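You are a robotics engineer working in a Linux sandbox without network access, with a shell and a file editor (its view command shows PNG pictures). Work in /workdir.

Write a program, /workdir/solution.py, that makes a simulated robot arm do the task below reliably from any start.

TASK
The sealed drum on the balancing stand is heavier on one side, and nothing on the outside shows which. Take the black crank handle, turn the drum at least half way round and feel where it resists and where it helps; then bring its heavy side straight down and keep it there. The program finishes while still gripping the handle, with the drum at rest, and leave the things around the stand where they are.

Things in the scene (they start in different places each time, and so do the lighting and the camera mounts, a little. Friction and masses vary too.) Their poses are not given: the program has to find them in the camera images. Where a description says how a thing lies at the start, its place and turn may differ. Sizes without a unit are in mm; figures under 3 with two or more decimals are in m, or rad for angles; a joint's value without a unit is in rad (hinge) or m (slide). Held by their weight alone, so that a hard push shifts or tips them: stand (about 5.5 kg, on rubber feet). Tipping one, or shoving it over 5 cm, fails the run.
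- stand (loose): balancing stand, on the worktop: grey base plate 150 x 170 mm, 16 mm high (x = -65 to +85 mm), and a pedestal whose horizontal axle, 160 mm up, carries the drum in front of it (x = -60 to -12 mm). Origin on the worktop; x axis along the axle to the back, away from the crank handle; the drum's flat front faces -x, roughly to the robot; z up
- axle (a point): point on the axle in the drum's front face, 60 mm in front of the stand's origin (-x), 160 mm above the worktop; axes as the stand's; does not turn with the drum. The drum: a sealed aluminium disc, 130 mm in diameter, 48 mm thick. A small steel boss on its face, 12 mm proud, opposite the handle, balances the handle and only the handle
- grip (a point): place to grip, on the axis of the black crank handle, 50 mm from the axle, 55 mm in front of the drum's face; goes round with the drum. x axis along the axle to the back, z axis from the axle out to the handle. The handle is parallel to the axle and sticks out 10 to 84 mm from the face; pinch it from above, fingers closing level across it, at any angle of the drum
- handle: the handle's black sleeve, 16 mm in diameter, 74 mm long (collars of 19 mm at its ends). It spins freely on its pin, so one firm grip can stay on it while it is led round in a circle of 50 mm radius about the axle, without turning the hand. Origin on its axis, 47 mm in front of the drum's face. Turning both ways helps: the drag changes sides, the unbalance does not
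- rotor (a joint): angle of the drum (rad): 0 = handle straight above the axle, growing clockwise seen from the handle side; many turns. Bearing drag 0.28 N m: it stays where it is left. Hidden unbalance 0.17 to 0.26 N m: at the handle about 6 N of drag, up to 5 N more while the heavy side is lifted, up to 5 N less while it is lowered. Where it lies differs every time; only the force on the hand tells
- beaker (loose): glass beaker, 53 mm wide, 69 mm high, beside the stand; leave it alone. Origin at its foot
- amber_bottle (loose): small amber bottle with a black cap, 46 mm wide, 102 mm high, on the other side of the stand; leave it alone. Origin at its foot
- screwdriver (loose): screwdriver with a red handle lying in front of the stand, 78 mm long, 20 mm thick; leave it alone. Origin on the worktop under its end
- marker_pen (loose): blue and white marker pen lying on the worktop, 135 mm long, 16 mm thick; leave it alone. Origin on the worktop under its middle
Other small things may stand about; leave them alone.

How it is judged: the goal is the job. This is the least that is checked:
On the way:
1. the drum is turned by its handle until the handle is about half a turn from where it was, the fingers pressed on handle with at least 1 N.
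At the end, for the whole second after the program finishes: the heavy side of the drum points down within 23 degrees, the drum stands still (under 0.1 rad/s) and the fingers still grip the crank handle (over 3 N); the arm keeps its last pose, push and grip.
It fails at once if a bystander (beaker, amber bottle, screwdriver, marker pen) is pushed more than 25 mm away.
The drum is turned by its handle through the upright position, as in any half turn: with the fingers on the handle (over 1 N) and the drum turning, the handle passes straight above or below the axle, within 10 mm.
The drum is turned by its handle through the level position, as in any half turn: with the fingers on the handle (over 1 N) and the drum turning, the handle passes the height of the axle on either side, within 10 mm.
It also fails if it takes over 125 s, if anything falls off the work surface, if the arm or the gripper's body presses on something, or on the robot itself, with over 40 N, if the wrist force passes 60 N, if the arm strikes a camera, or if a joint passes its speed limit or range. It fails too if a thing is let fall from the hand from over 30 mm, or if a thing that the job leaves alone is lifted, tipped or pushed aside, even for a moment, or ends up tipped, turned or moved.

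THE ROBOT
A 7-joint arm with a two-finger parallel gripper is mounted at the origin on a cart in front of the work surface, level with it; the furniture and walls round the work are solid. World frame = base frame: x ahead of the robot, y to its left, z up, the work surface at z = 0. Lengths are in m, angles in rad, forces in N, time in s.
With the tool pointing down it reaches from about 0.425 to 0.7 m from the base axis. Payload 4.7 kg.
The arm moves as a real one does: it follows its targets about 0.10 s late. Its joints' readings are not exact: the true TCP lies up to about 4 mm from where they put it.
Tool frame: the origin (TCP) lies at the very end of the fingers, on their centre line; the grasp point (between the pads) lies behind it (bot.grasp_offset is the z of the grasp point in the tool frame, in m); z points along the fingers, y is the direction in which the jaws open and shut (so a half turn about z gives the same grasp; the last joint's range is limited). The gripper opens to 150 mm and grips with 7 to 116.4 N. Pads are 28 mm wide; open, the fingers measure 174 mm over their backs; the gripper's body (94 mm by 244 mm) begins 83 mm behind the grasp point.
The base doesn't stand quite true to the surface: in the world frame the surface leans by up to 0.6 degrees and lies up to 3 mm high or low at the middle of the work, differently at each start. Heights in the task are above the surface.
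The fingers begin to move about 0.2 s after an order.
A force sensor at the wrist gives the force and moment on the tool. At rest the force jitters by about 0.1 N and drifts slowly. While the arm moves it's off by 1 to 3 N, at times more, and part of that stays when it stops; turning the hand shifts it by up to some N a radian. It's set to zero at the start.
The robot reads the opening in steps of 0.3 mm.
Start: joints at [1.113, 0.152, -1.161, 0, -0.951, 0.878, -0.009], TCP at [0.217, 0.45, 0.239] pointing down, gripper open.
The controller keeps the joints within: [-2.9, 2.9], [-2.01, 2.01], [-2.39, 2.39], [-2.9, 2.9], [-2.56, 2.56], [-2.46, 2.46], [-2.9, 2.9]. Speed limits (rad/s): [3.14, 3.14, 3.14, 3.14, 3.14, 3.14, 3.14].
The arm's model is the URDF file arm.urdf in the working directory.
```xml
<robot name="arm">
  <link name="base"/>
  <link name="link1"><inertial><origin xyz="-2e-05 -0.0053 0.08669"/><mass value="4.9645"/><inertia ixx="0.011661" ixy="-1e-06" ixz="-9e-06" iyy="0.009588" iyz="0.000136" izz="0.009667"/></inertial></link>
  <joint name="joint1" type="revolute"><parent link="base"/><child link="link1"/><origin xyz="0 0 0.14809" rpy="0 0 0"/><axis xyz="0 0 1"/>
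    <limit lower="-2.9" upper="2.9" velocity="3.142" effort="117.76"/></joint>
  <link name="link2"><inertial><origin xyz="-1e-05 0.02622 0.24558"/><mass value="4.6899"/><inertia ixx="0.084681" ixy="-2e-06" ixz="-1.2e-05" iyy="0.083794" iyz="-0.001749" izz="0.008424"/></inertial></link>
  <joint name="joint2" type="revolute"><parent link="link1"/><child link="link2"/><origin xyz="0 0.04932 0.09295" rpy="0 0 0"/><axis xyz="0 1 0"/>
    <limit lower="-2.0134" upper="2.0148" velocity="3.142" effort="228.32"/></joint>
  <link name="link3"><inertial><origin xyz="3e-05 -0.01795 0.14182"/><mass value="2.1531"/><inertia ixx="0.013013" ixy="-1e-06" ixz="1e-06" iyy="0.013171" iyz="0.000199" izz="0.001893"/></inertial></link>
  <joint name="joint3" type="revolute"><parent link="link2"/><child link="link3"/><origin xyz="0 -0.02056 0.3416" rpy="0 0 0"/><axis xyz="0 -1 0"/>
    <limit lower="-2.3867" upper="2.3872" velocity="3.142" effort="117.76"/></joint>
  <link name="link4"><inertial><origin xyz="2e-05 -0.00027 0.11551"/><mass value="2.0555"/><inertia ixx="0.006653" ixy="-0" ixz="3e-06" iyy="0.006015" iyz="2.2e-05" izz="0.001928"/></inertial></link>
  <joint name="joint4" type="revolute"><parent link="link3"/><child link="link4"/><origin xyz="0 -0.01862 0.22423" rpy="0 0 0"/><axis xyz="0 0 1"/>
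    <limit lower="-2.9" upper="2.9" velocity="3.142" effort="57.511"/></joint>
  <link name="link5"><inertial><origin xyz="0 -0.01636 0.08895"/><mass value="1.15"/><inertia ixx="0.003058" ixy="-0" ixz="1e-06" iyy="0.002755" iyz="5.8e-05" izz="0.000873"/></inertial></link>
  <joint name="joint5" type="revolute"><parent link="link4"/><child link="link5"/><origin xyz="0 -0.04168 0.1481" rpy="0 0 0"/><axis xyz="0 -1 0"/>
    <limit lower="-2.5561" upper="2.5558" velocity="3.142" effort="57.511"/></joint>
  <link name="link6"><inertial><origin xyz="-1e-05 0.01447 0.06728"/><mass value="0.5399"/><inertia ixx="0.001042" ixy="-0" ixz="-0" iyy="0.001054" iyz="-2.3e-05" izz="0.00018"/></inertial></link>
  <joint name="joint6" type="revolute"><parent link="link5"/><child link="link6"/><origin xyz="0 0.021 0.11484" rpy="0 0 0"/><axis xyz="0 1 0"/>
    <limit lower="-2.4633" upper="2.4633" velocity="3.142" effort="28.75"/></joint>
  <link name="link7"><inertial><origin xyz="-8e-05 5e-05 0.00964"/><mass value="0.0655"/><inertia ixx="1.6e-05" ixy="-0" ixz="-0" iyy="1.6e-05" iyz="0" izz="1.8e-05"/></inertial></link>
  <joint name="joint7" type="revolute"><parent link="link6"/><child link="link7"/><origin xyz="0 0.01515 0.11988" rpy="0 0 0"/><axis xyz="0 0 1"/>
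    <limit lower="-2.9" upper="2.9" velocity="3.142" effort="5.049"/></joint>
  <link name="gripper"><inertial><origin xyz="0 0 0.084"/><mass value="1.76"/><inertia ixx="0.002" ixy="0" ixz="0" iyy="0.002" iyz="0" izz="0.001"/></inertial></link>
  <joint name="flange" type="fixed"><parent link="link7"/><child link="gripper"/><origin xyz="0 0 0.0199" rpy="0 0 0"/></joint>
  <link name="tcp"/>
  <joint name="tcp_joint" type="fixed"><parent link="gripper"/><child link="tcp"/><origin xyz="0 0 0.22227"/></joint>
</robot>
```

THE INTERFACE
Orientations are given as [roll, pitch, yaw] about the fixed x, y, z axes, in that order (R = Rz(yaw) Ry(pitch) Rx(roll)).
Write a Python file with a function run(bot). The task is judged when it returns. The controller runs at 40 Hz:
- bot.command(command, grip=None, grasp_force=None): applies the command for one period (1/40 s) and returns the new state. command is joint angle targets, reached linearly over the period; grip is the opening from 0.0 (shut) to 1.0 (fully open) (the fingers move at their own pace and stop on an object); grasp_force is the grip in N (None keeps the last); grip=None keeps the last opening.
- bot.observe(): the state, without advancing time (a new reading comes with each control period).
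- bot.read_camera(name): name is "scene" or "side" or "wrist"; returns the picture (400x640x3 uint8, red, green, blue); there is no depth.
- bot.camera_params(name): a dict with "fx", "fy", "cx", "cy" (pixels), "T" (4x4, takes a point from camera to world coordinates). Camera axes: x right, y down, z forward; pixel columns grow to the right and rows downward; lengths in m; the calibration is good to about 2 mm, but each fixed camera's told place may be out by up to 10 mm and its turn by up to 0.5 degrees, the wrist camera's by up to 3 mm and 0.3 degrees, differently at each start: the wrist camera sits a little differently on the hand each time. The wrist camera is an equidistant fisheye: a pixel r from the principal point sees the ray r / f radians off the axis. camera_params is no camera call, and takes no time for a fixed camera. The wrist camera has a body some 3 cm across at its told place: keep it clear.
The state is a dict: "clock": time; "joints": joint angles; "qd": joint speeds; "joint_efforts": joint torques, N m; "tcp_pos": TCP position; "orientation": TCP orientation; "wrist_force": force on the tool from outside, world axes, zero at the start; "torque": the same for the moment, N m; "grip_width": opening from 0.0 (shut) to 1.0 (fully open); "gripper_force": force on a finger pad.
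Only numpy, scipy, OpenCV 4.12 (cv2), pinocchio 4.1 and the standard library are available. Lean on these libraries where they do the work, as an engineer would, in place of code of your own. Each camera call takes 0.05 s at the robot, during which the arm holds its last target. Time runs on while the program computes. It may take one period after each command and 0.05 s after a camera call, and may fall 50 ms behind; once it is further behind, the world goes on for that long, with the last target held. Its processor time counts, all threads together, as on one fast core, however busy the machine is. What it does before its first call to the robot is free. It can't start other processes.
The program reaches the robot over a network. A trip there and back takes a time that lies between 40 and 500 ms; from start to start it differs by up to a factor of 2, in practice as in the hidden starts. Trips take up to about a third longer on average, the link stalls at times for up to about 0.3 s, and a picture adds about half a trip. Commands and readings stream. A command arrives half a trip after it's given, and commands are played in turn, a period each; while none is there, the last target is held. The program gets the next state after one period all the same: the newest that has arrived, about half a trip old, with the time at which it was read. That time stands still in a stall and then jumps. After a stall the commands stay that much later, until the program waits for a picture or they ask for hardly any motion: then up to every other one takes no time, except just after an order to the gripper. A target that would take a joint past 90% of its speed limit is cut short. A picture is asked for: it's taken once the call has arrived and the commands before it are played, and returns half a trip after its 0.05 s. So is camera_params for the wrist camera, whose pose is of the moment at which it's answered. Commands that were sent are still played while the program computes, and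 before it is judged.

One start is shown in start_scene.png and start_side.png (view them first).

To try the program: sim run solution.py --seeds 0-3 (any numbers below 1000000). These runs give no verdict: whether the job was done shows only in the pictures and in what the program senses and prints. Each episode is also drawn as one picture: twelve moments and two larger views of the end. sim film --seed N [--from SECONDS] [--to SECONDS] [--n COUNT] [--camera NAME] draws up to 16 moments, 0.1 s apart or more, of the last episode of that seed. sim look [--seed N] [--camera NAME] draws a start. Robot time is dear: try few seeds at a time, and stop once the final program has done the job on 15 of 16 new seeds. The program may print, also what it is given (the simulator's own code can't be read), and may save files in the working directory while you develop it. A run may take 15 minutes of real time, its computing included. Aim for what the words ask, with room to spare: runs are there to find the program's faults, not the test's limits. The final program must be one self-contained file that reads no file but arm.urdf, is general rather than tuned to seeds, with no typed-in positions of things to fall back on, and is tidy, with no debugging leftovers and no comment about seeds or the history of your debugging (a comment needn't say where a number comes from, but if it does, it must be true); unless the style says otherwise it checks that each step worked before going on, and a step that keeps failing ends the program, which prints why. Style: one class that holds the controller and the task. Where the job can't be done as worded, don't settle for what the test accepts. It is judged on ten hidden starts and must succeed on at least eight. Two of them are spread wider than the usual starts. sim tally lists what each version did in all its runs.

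View /workdir/start_scene.png

View /workdir/start_side.png

```bash
cd /workdir; ls -la; sim --help; sim run --help; sim look --help; nproc; python -V
```

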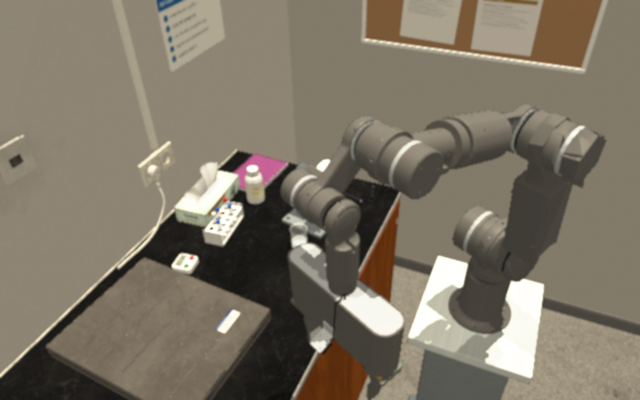

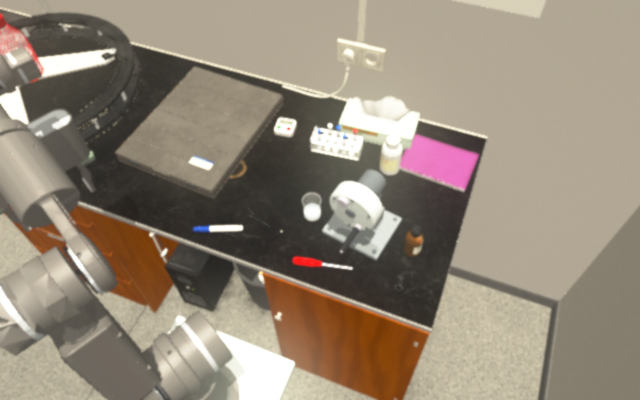

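```text
total 640
drwxr-xr-x  3 agent agent   4096 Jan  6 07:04 .
drwxr-xr-x 23 root  root    4096 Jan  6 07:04 ..
-rw-r--r--  1 agent agent   3478 Jan  1  1970 arm.urdf
drwxr-xr-x  2 agent agent   4096 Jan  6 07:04 pics
-rw-r--r--  1 agent agent 305308 Jan  1  1970 start_scene.png
-rw-r--r--  1 agent agent 329496 Jan  1  1970 start_side.png
usage: sim [-h] {run,look,film,tally} ...

positional arguments:
  {run,look,film,tally}

options:
  -h, --help            show this help message and exit
usage: sim run [-h] [--seeds SEEDS] [--film] program

positional arguments:
  program

options:
  -h, --help     show this help message and exit
  --seeds SEEDS
  --film
usage: sim look [-h] [--seed SEED] [--camera CAMERA]

options:
  -h, --help       show this help message and exit
  --seed SEED
  --camera CAMERA
4
Python 3.13.15
```

```bash
cd /workdir; for s in 0 1 2 3 4 5; do sim look --seed $s --camera side; done; sim look --seed 0 --camera wrist;  sim look --seed 0; ls pics; sim film --help; sim tally
```

```text
picture: /workdir/pics/look_1.png
picture: /workdir/pics/look_2.png
picture: /workdir/pics/look_3.png
picture: /workdir/pics/look_4.png
picture: /workdir/pics/look_5.png
picture: /workdir/pics/look_6.png
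picture: /workdir/pics/look_7.png
picture: /workdir/pics/look_8.png
look_1.png
look_2.png
look_3.png
look_4.png
look_5.png
look_6.png
look_7.png
look_8.png
usage: sim film [-h] [--seed SEED] [--from START] [--to STOP] [--n N]
                [--camera CAMERA]

options:
  -h, --help       show this help message and exit
  --seed SEED
  --from START
  --to STOP
  --n N
  --camera CAMERA
no runs yet
```

```bash
cd /workdir; python -c "
import cv2,numpy as np
I=[cv2.imread(f'pics/look_{i}.png') for i in range(1,9)]
print([i.shape for i in I])
I=[cv2.resize(i,(640,400)) for i in I]
cv2.imwrite('m.png',np.vstack([np.hstack(I[i:i+2]) for i in range(0,8,2)]))"
```

View /workdir/m.png

```text
[(400, 640, 3), (400, 640, 3), (400, 640, 3), (400, 640, 3), (400, 640, 3), (400, 640, 3), (400, 640, 3), (400, 640, 3)]
```

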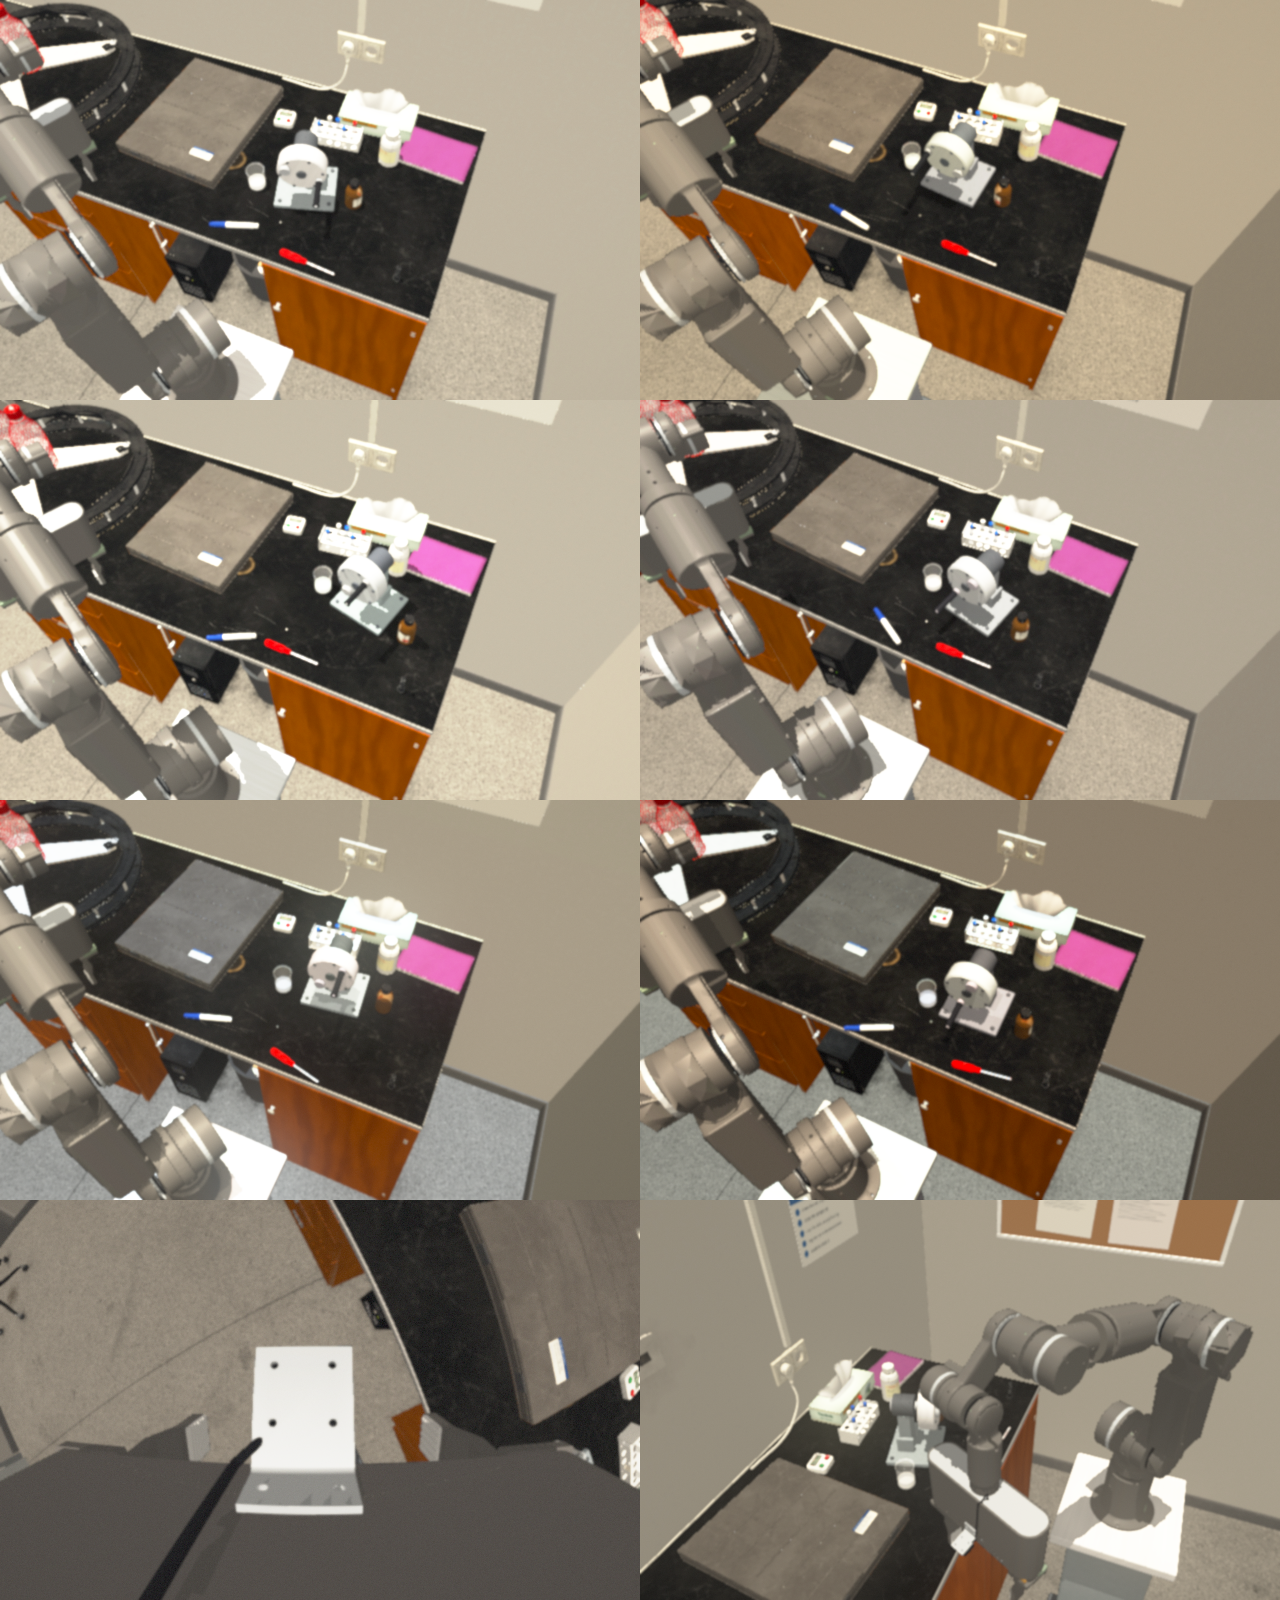

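```bash
cd /workdir; mkdir -p dev; cat > dev/p0.py <<'E'
import numpy as np, pickle
def run(bot):
    np.set_printoptions(precision=4,suppress=True)
    s=bot.observe(); print(s, bot.grasp_offset)
    print([a for a in dir(bot) if not a.startswith('_')])
    for n in ('scene','side','wrist'):
        print(n,bot.camera_params(n), bot.observe()['clock'])
E
sim run dev/p0.py --seeds 0
```

```text
seed 0: ran (1.62 s)
  peaks (forces smoothed over 0.04 s; joint_speed as a share of its limit): {'wrist_N': 0.07, 'joint_speed': 0.0}
  printed:
    {'clock': 0.0, 'joints': array([ 1.1132,  0.1584, -1.1609,  0.0044, -0.9561,  0.8802, -0.0093]), 'qd': array([-0.0017, -0.0001,  0.0008, -0.0008,  0.0006,  0.002 ,  0.    ]), 'joint_efforts': array([ -0.1155, -28.8551,  34.6313,  -0.9174,   2.7971,  -0.0035,
             0.0439]), 'tcp_pos': array([0.2136, 0.4487, 0.2346]), 'orientation': array([ 3.1372, -0.0139, -2.0179]), 'wrist_force': array([0., 0., 0.]), 'torque': array([-0.0029, -0.0019, -0.0044]), 'gripper_force': 0.0, 'grip_width': 1.0003734329154441} -0.0115
    ['PlanningError', 'camera_params', 'command', 'grasp_offset', 'observe', 'read_camera']
    scene {'fx': 508.42696629055837, 'fy': 508.42696629055837, 'cx': 318.71491062383683, 'cy': 200.88373659966433, 'T': array([[-0.9225, -0.2283,  0.3113,  0.0286],
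           [-0.3855,  0.5875, -0.7115,  0.9525],
           [-0.0205, -0.7764, -0.63  ,  1.0632],
           [ 0.    ,  0.    ,  0.    ,  1.    ]])} 0.0
    side {'fx': 515.1738570833327, 'fy': 515.1738570833327, 'cx': 323.5713606311597, 'cy': 192.31840705079568, 'T': array([[ 0.3767, -0.7589,  0.5312, -0.1961],
           [-0.9261, -0.2947,  0.2357, -0.4006],
           [-0.0224, -0.5807, -0.8138,  1.2093],
           [ 0.    ,  0.    ,  0.    ,  1.    ]])} 0.0
    wrist {'fx': 309.70691628693146, 'fy': 309.70691628693146, 'cx': 321.3101294788173, 'cy': 197.0451479777621, 'T': array([[ 0.9018, -0.4208, -0.0985,  0.2496],
           [-0.4321, -0.88  , -0.1973,  0.507 ],
           [-0.0037,  0.2205, -0.9754,  0.4373],
           [ 0.    ,  0.    ,  0.    ,  1.    ]])} 0.175
1 run
```

```bash
cd /workdir; cat > dev/base.py <<'E'
import numpy as np, pickle, cv2, pinocchio as pin
from scipy.spatial.transform import Rotation as Rot
DT=1/40
class B:
    def __init__(s,bot):
        s.m=pin.buildModelFromUrdf('arm.urdf'); s.d=s.m.createData(); s.f=s.m.getFrameId('tcp')
        s.bot=bot; s.log=[]; s.tag=''
        if bot: s.st=bot.observe(); s.q=s.st['joints'].copy()
    def fk(s,q):
        pin.framesForwardKinematics(s.m,s.d,q); M=s.d.oMf[s.f]; return M.translation.copy(),M.rotation.copy()
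    def ik(s,p,R,q,n=60,pull=0.2):
        q=q.copy()
        for i in range(n):
            p0,R0=s.fk(q); e=np.r_[p-p0,pin.log3(R@R0.T)]
            J=pin.computeFrameJacobian(s.m,s.d,q,s.f,pin.LOCAL_WORLD_ALIGNED)
            Ji=J.T@np.linalg.inv(J@J.T+1e-6*np.eye(6))
            g=np.array([0,0,-1.2-q[2],-q[3],-0.95-q[4],0.88-q[5],0])
            dq=Ji@e+(pull*(g-Ji@(J@g)) if i<n-3 else 0)
            q+=dq*min(1,0.3/max(abs(dq).max(),1e-9))
        return q
    def step(s,q,**k):
        s.q=q; s.st=s.bot.command(q,**k); s.log.append(dict(s.st,cmd=q.copy(),tag=s.tag))
    def movej(s,q,v=0.9):
        q0=s.q.copy(); n=int(max(0.6,1.875*abs(q-q0).max()/v)/DT)
        for t in np.arange(1,n+1)/n: s.step(q0+(q-q0)*t**3*(10-15*t+6*t*t))
    def hold(s,t,**k):
        for i in range(int(t/DT)): s.step(s.q,**k)
def hand(yaw,tilt):
    return Rot.from_euler('ZY',[yaw,np.pi-tilt]).as_matrix()
E
cat > dev/t.py <<'E'
exec(open('dev/base.py').read())
np.set_printoptions(precision=3,suppress=True)
b=B(None);q0=np.array([1.113, 0.152, -1.161, 0, -0.951, 0.878, -0.009]);print(b.fk(q0),hand(1.113,0))
for p,y,t in [((.4,0,.3),0,.3),((.37,0,.22),0,.55),((.35,0,.2),0,.7),((.45,0,.3),0,0),((.42,0,.1),0,.26),((.42,0,.1),.5,.26),((.42,0,.21),.5,.26),((.38,0.1,.25),-.3,.5)]:
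    q=b.ik(np.array(p),hand(y,t),np.r_[0,q0[1:]]);print(p,y,t,q,b.fk(q)[0])
E
python dev/t.py
python -c "
import cv2,numpy as np
a=cv2.imread('pics/look_8.png')[220:400,260:440];b=cv2.imread('pics/look_1.png')[100:280,220:400]
cv2.imwrite('m.png',cv2.resize(np.hstack([a,b]),None,fx=4,fy=4,interpolation=cv2.INTER_CUBIC))"
```

View /workdir/m.png

```text
(array([0.217, 0.45 , 0.238]), array([[-0.434, -0.901, -0.   ],
       [-0.901,  0.434, -0.   ],
       [ 0.   ,  0.   , -1.   ]])) [[-0.442 -0.897  0.   ]
 [-0.897  0.442  0.   ]
 [-0.     0.    -1.   ]]
(0.4, 0, 0.3) 0 0.3 [-0.017 -0.436 -1.58   0.005 -0.968  0.73  -0.016] [ 0.4 -0.   0.3]
(0.37, 0, 0.22) 0 0.55 [-0.035 -0.896 -2.104  0.018 -0.889  0.494 -0.033] [0.37 0.   0.22]
(0.35, 0, 0.2) 0 0.7 [-0.08  -1.224 -2.33   0.053 -0.887  0.451 -0.073] [0.35 0.   0.2 ]
(0.45, 0, 0.3) 0 0 [-0.01   0.034 -1.139  0.    -0.995  0.974 -0.01 ] [ 0.45 -0.    0.3 ]
(0.42, 0, 0.1) 0 0.26 [-0.015 -0.353 -1.986  0.004 -0.816  0.432 -0.016] [ 0.42 -0.    0.1 ]
(0.42, 0, 0.1) 0.5 0.26 [-0.187 -0.301 -1.945  0.17  -0.833  0.465 -0.717] [0.42 0.   0.1 ]
(0.42, 0, 0.21) 0.5 0.26 [-0.189 -0.328 -1.705  0.164 -0.924  0.638 -0.673] [ 0.42 -0.    0.21]
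(0.38, 0.1, 0.25) -0.3 0.5 [ 0.743 -0.574 -1.871 -0.427 -0.943  0.633  0.982] [0.38 0.1  0.25]
```

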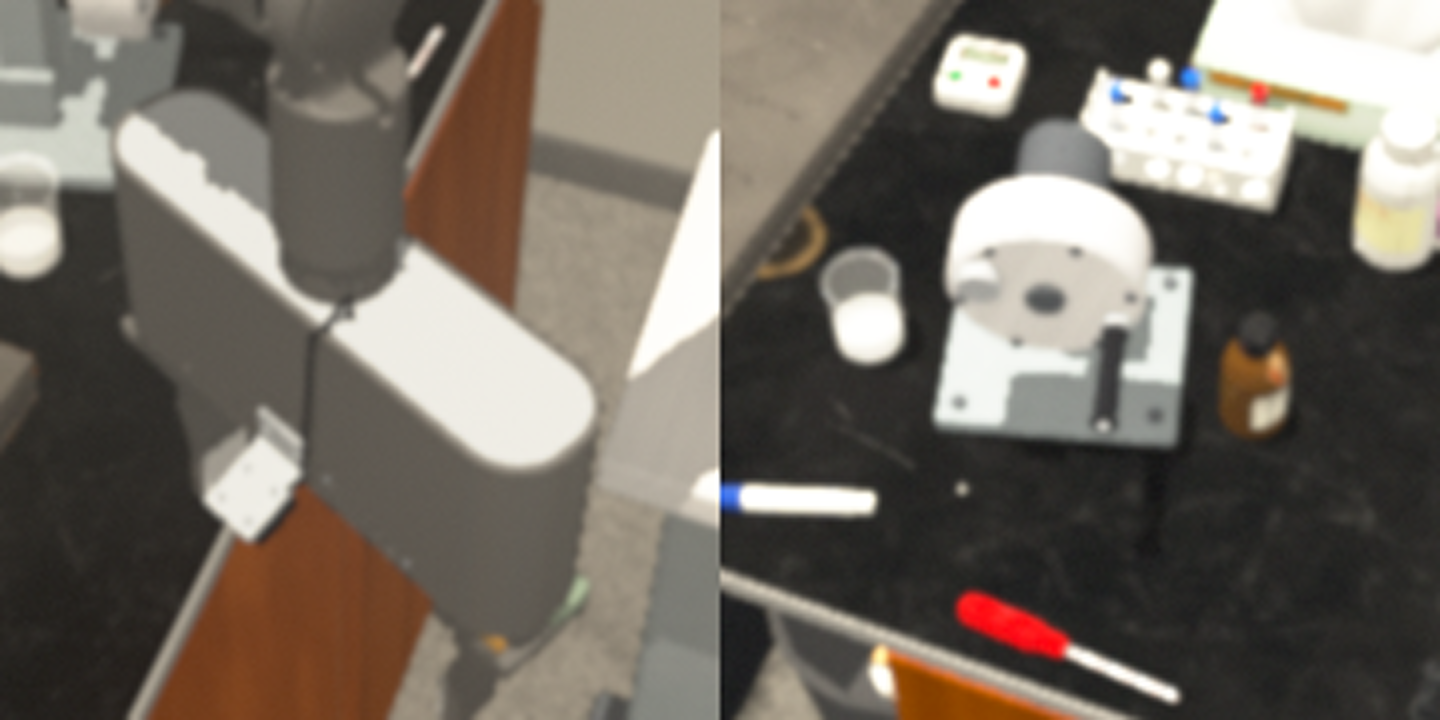

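```bash
cd /workdir; cat > dev/p1.py <<'E'
exec(open('dev/base.py').read())
def run(bot):
    b=B(bot); pics=[]
    def snap(n):
        im=bot.read_camera(n); pics.append((n,im,bot.camera_params(n),bot.observe()))
    snap('side')
    qs=b.q.copy(); p,R=b.fk(qs)
    b.movej(b.ik(p+[0,0,.1],R,qs))
    A=np.array([.52,-.02,.16])
    for az,el,dist,off in [(-.6,.85,.34,.15),(0,1.2,.36,.15),(.3,.9,.34,.15),(.9,.85,.34,.15)]:
        c=A+dist*np.array([-np.cos(az)*np.cos(el),-np.sin(az)*np.cos(el),np.sin(el)])
        R=hand(az,np.pi/2-el-off); p=c-R@[-.068,0,-.203]
        q=b.ik(p,R,b.q); print(p.round(3),q.round(2))
        b.movej(q); b.hold(.4); snap('wrist')
    snap('scene');snap('side')
    R=hand(.3,.4); C=np.array([.45,-.02,.36]); ey=np.array([-np.sin(.3),np.cos(.3),0])
    P=lambda th:C+.05*(-ey*np.sin(th)+np.array([0,0,np.cos(th)]))
    b.movej(b.ik(P(0),R,b.q)); b.tag='rest'; b.hold(2)
    for T,a0,a1 in [(20,0,2*np.pi),(20,2*np.pi,0),(8,0,2*np.pi),(8,2*np.pi,0)]:
        b.tag='turn'
        for t in np.arange(1,T*40+1)/T/40: b.step(b.ik(P(a0+(a1-a0)*t),R,b.q,n=2))
        b.tag='rest'; b.hold(2)
    b.tag='close'; b.hold(2.5,grip=0.0,grasp_force=30); snap('wrist')
    pickle.dump((pics,b.log),open('dev/p1.pkl','wb'))
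E
sim run dev/p1.py --seeds 0
cat > dev/t.py <<'E'
import pickle,cv2,numpy as np
pics,log=pickle.load(open('dev/p1.pkl','rb'))
I=[p[1][...,::-1] for p in pics]
cv2.imwrite('m.png',np.vstack([np.hstack(I[i:i+2]) for i in range(0,8,2)]))
E
python dev/t.py; python -c "import matplotlib"
```

View /workdir/m.png

```text
seed 0: ran (90.25 s, 0.05 s of it while the program computed)
  peaks (forces smoothed over 0.04 s; joint_speed as a share of its limit): {'wrist_N': 3.84, 'joint_speed': 0.29}
  printed:
    [0.378 0.077 0.208] [ 0.87 -0.49 -1.95 -0.57 -0.97  0.64  1.43]
    [ 0.368 -0.02   0.283] [-0.09 -0.45 -1.6   0.02 -1.    0.76 -0.09]
    [ 0.358 -0.07   0.216] [-0.8  -0.73 -2.03  0.46 -0.96  0.62 -1.03]
    [ 0.413 -0.155  0.208] [-0.95 -0.05 -1.59  0.56 -0.99  0.76 -1.79]
seed 0 drawn, picture: /workdir/pics/film_2_0.png
1 run
Traceback (most recent call last):
  File "<string>", line 1, in <module>
    import matplotlib
ModuleNotFoundError: No module named 'matplotlib'
```

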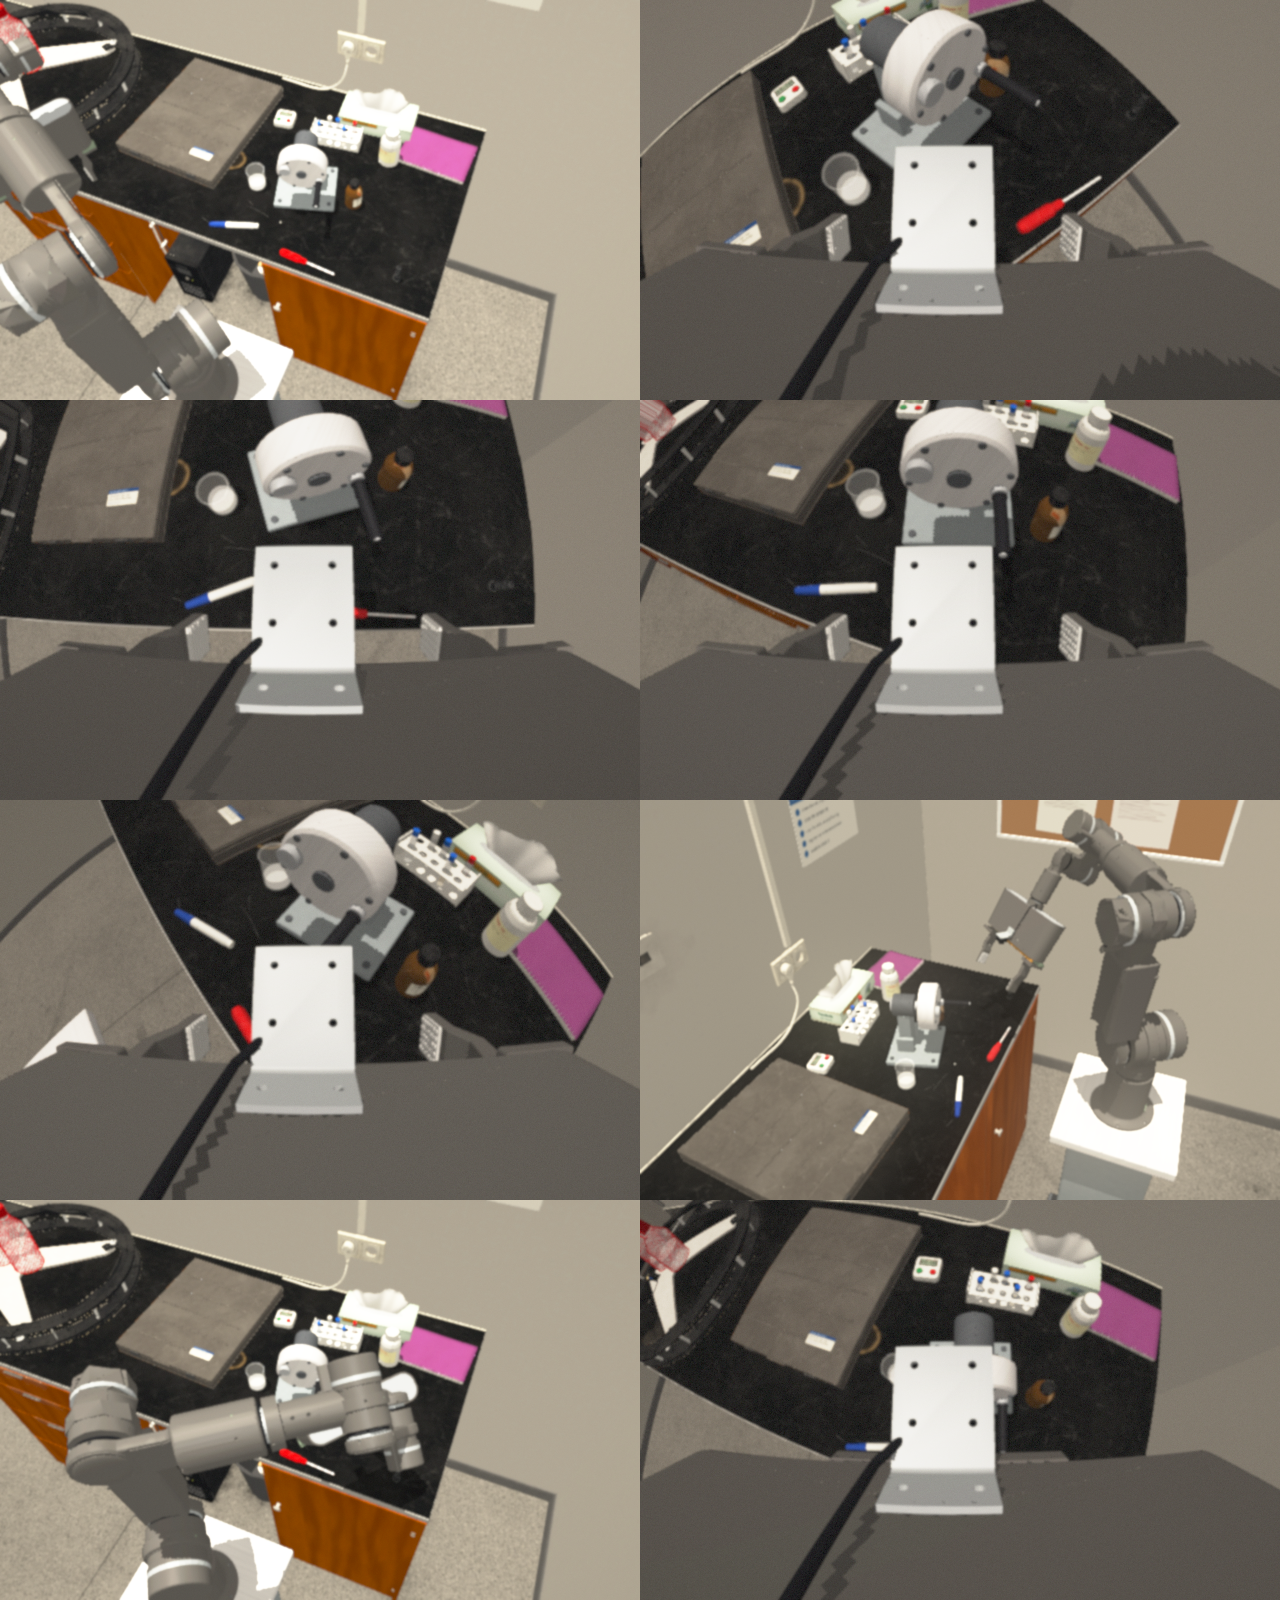

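```bash
cd /workdir; cat > dev/plot.py <<'E'
import cv2,numpy as np
def plot(rows,fn,W=1400,H=230):
    out=[]
    for name,x,Y in rows:
        Y=np.array(Y,float); Y=Y[:,None] if Y.ndim==1 else Y; x=np.array(x,float)
        im=np.full((H,W,3),255,np.uint8); lo,hi=np.nanmin(Y),np.nanmax(Y); hi+=1e-9
        fy=lambda v:(H-20-(v-lo)/(hi-lo)*(H-40)); fx=lambda v:60+(v-x.min())/(np.ptp(x))*(W-70)
        for v in np.linspace(lo,hi,5):
            cv2.line(im,(60,int(fy(v))),(W,int(fy(v))),(225,)*3); cv2.putText(im,'%.3g'%v,(0,int(fy(v))),0,.4,(0,0,0))
        if lo<0<hi: cv2.line(im,(60,int(fy(0))),(W,int(fy(0))),(150,)*3)
        for v in np.linspace(x.min(),x.max(),11): cv2.putText(im,'%.3g'%v,(int(fx(v))-15,H-3),0,.4,(0,0,0))
        for y,c in zip(Y.T,[(0,0,220),(0,160,0),(220,0,0),(0,0,0),(200,0,200),(0,180,220),(150,150,0)]):
            cv2.polylines(im,[np.c_[fx(x),fy(y)].astype(np.int32)],False,c,1,cv2.LINE_AA)
        cv2.putText(im,name,(70,14),0,.5,(0,0,0)); out.append(im)
    cv2.imwrite(fn,np.vstack(out))
E
cat > dev/t.py <<'E'
import pickle,cv2,numpy as np
from plot import plot
exec(open('dev/base.py').read())
pics,log=pickle.load(open('dev/p1.pkl','rb'))
I=[p[1][0:170,200:420,::-1] for p in pics[1:5]]
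cv2.imwrite('m.png',cv2.resize(np.vstack([np.hstack(I[:2]),np.hstack(I[2:])]),None,fx=3.5,fy=3.5,interpolation=cv2.INTER_CUBIC))
G=lambda k:np.array([l[k] for l in log]);t=G('clock');b=B(None)
pc=np.array([b.fk(q)[0] for q in G('cmd')])
plot([('F',t,G('wrist_force')),('M',t,G('torque')),('p',t,G('tcp_pos')),('err',t,np.clip(G('tcp_pos')-pc,-.02,.02)),('w',t,G('grip_width')),('lag',t,t-np.arange(len(t))/40)],'m2.png')
np.set_printoptions(precision=4,suppress=True)
for n,im,c,s in pics:
    if n=='wrist':
        p,R=b.fk(s['joints']);T=np.eye(4);T[:3,:3]=R;T[:3,3]=p;print((np.linalg.inv(T)@c['T'])[:3].ravel(), p-s['tcp_pos'])
print(log[-1])
E
python dev/t.py
```

View /workdir/m.png

View /workdir/m2.png

```text
[-0.0003  0.9783  0.207  -0.0652 -1.     -0.0001 -0.0008 -0.0064 -0.0008
 -0.207   0.9783 -0.2035] [-0.  0.  0.]
[-0.0003  0.9783  0.2071 -0.0652 -1.     -0.0001 -0.0008 -0.0064 -0.0008
 -0.2071  0.9783 -0.2035] [0. 0. 0.]
[-0.0002  0.9783  0.207  -0.0652 -1.     -0.0001 -0.0008 -0.0064 -0.0008
 -0.207   0.9783 -0.2035] [0. 0. 0.]
[-0.0003  0.9783  0.2071 -0.0652 -1.     -0.0001 -0.0009 -0.0064 -0.0008
 -0.2071  0.9783 -0.2035] [ 0.  0. -0.]
[-0.0002  0.9783  0.2071 -0.0652 -1.     -0.0001 -0.0008 -0.0064 -0.0008
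 -0.2071  0.9783 -0.2035] [ 0. -0.  0.]
{'clock': 87.825, 'joints': array([-0.2715, -0.2758, -1.24  ,  0.2196, -0.956 ,  0.8735, -0.4778]), 'qd': array([-0.    , -0.0004,  0.0006,  0.    ,  0.0001,  0.0006, -0.    ]), 'joint_efforts': array([  2.458 , -18.2866,  13.8795,  -1.5237,   2.4469,  -2.8192,
         0.151 ]), 'tcp_pos': array([ 0.45  , -0.02  ,  0.4101]), 'orientation': array([-3.1415,  0.4001, -2.8415]), 'wrist_force': array([ 0.0828, -0.1948,  0.1976]), 'torque': array([-0.2021,  0.6625, -0.0016]), 'gripper_force': 0.0, 'grip_width': 0.003907708722325954, 'cmd': array([-0.2716, -0.2756, -1.24  ,  0.2197, -0.956 ,  0.8735, -0.4778]), 'tag': 'close'}
```

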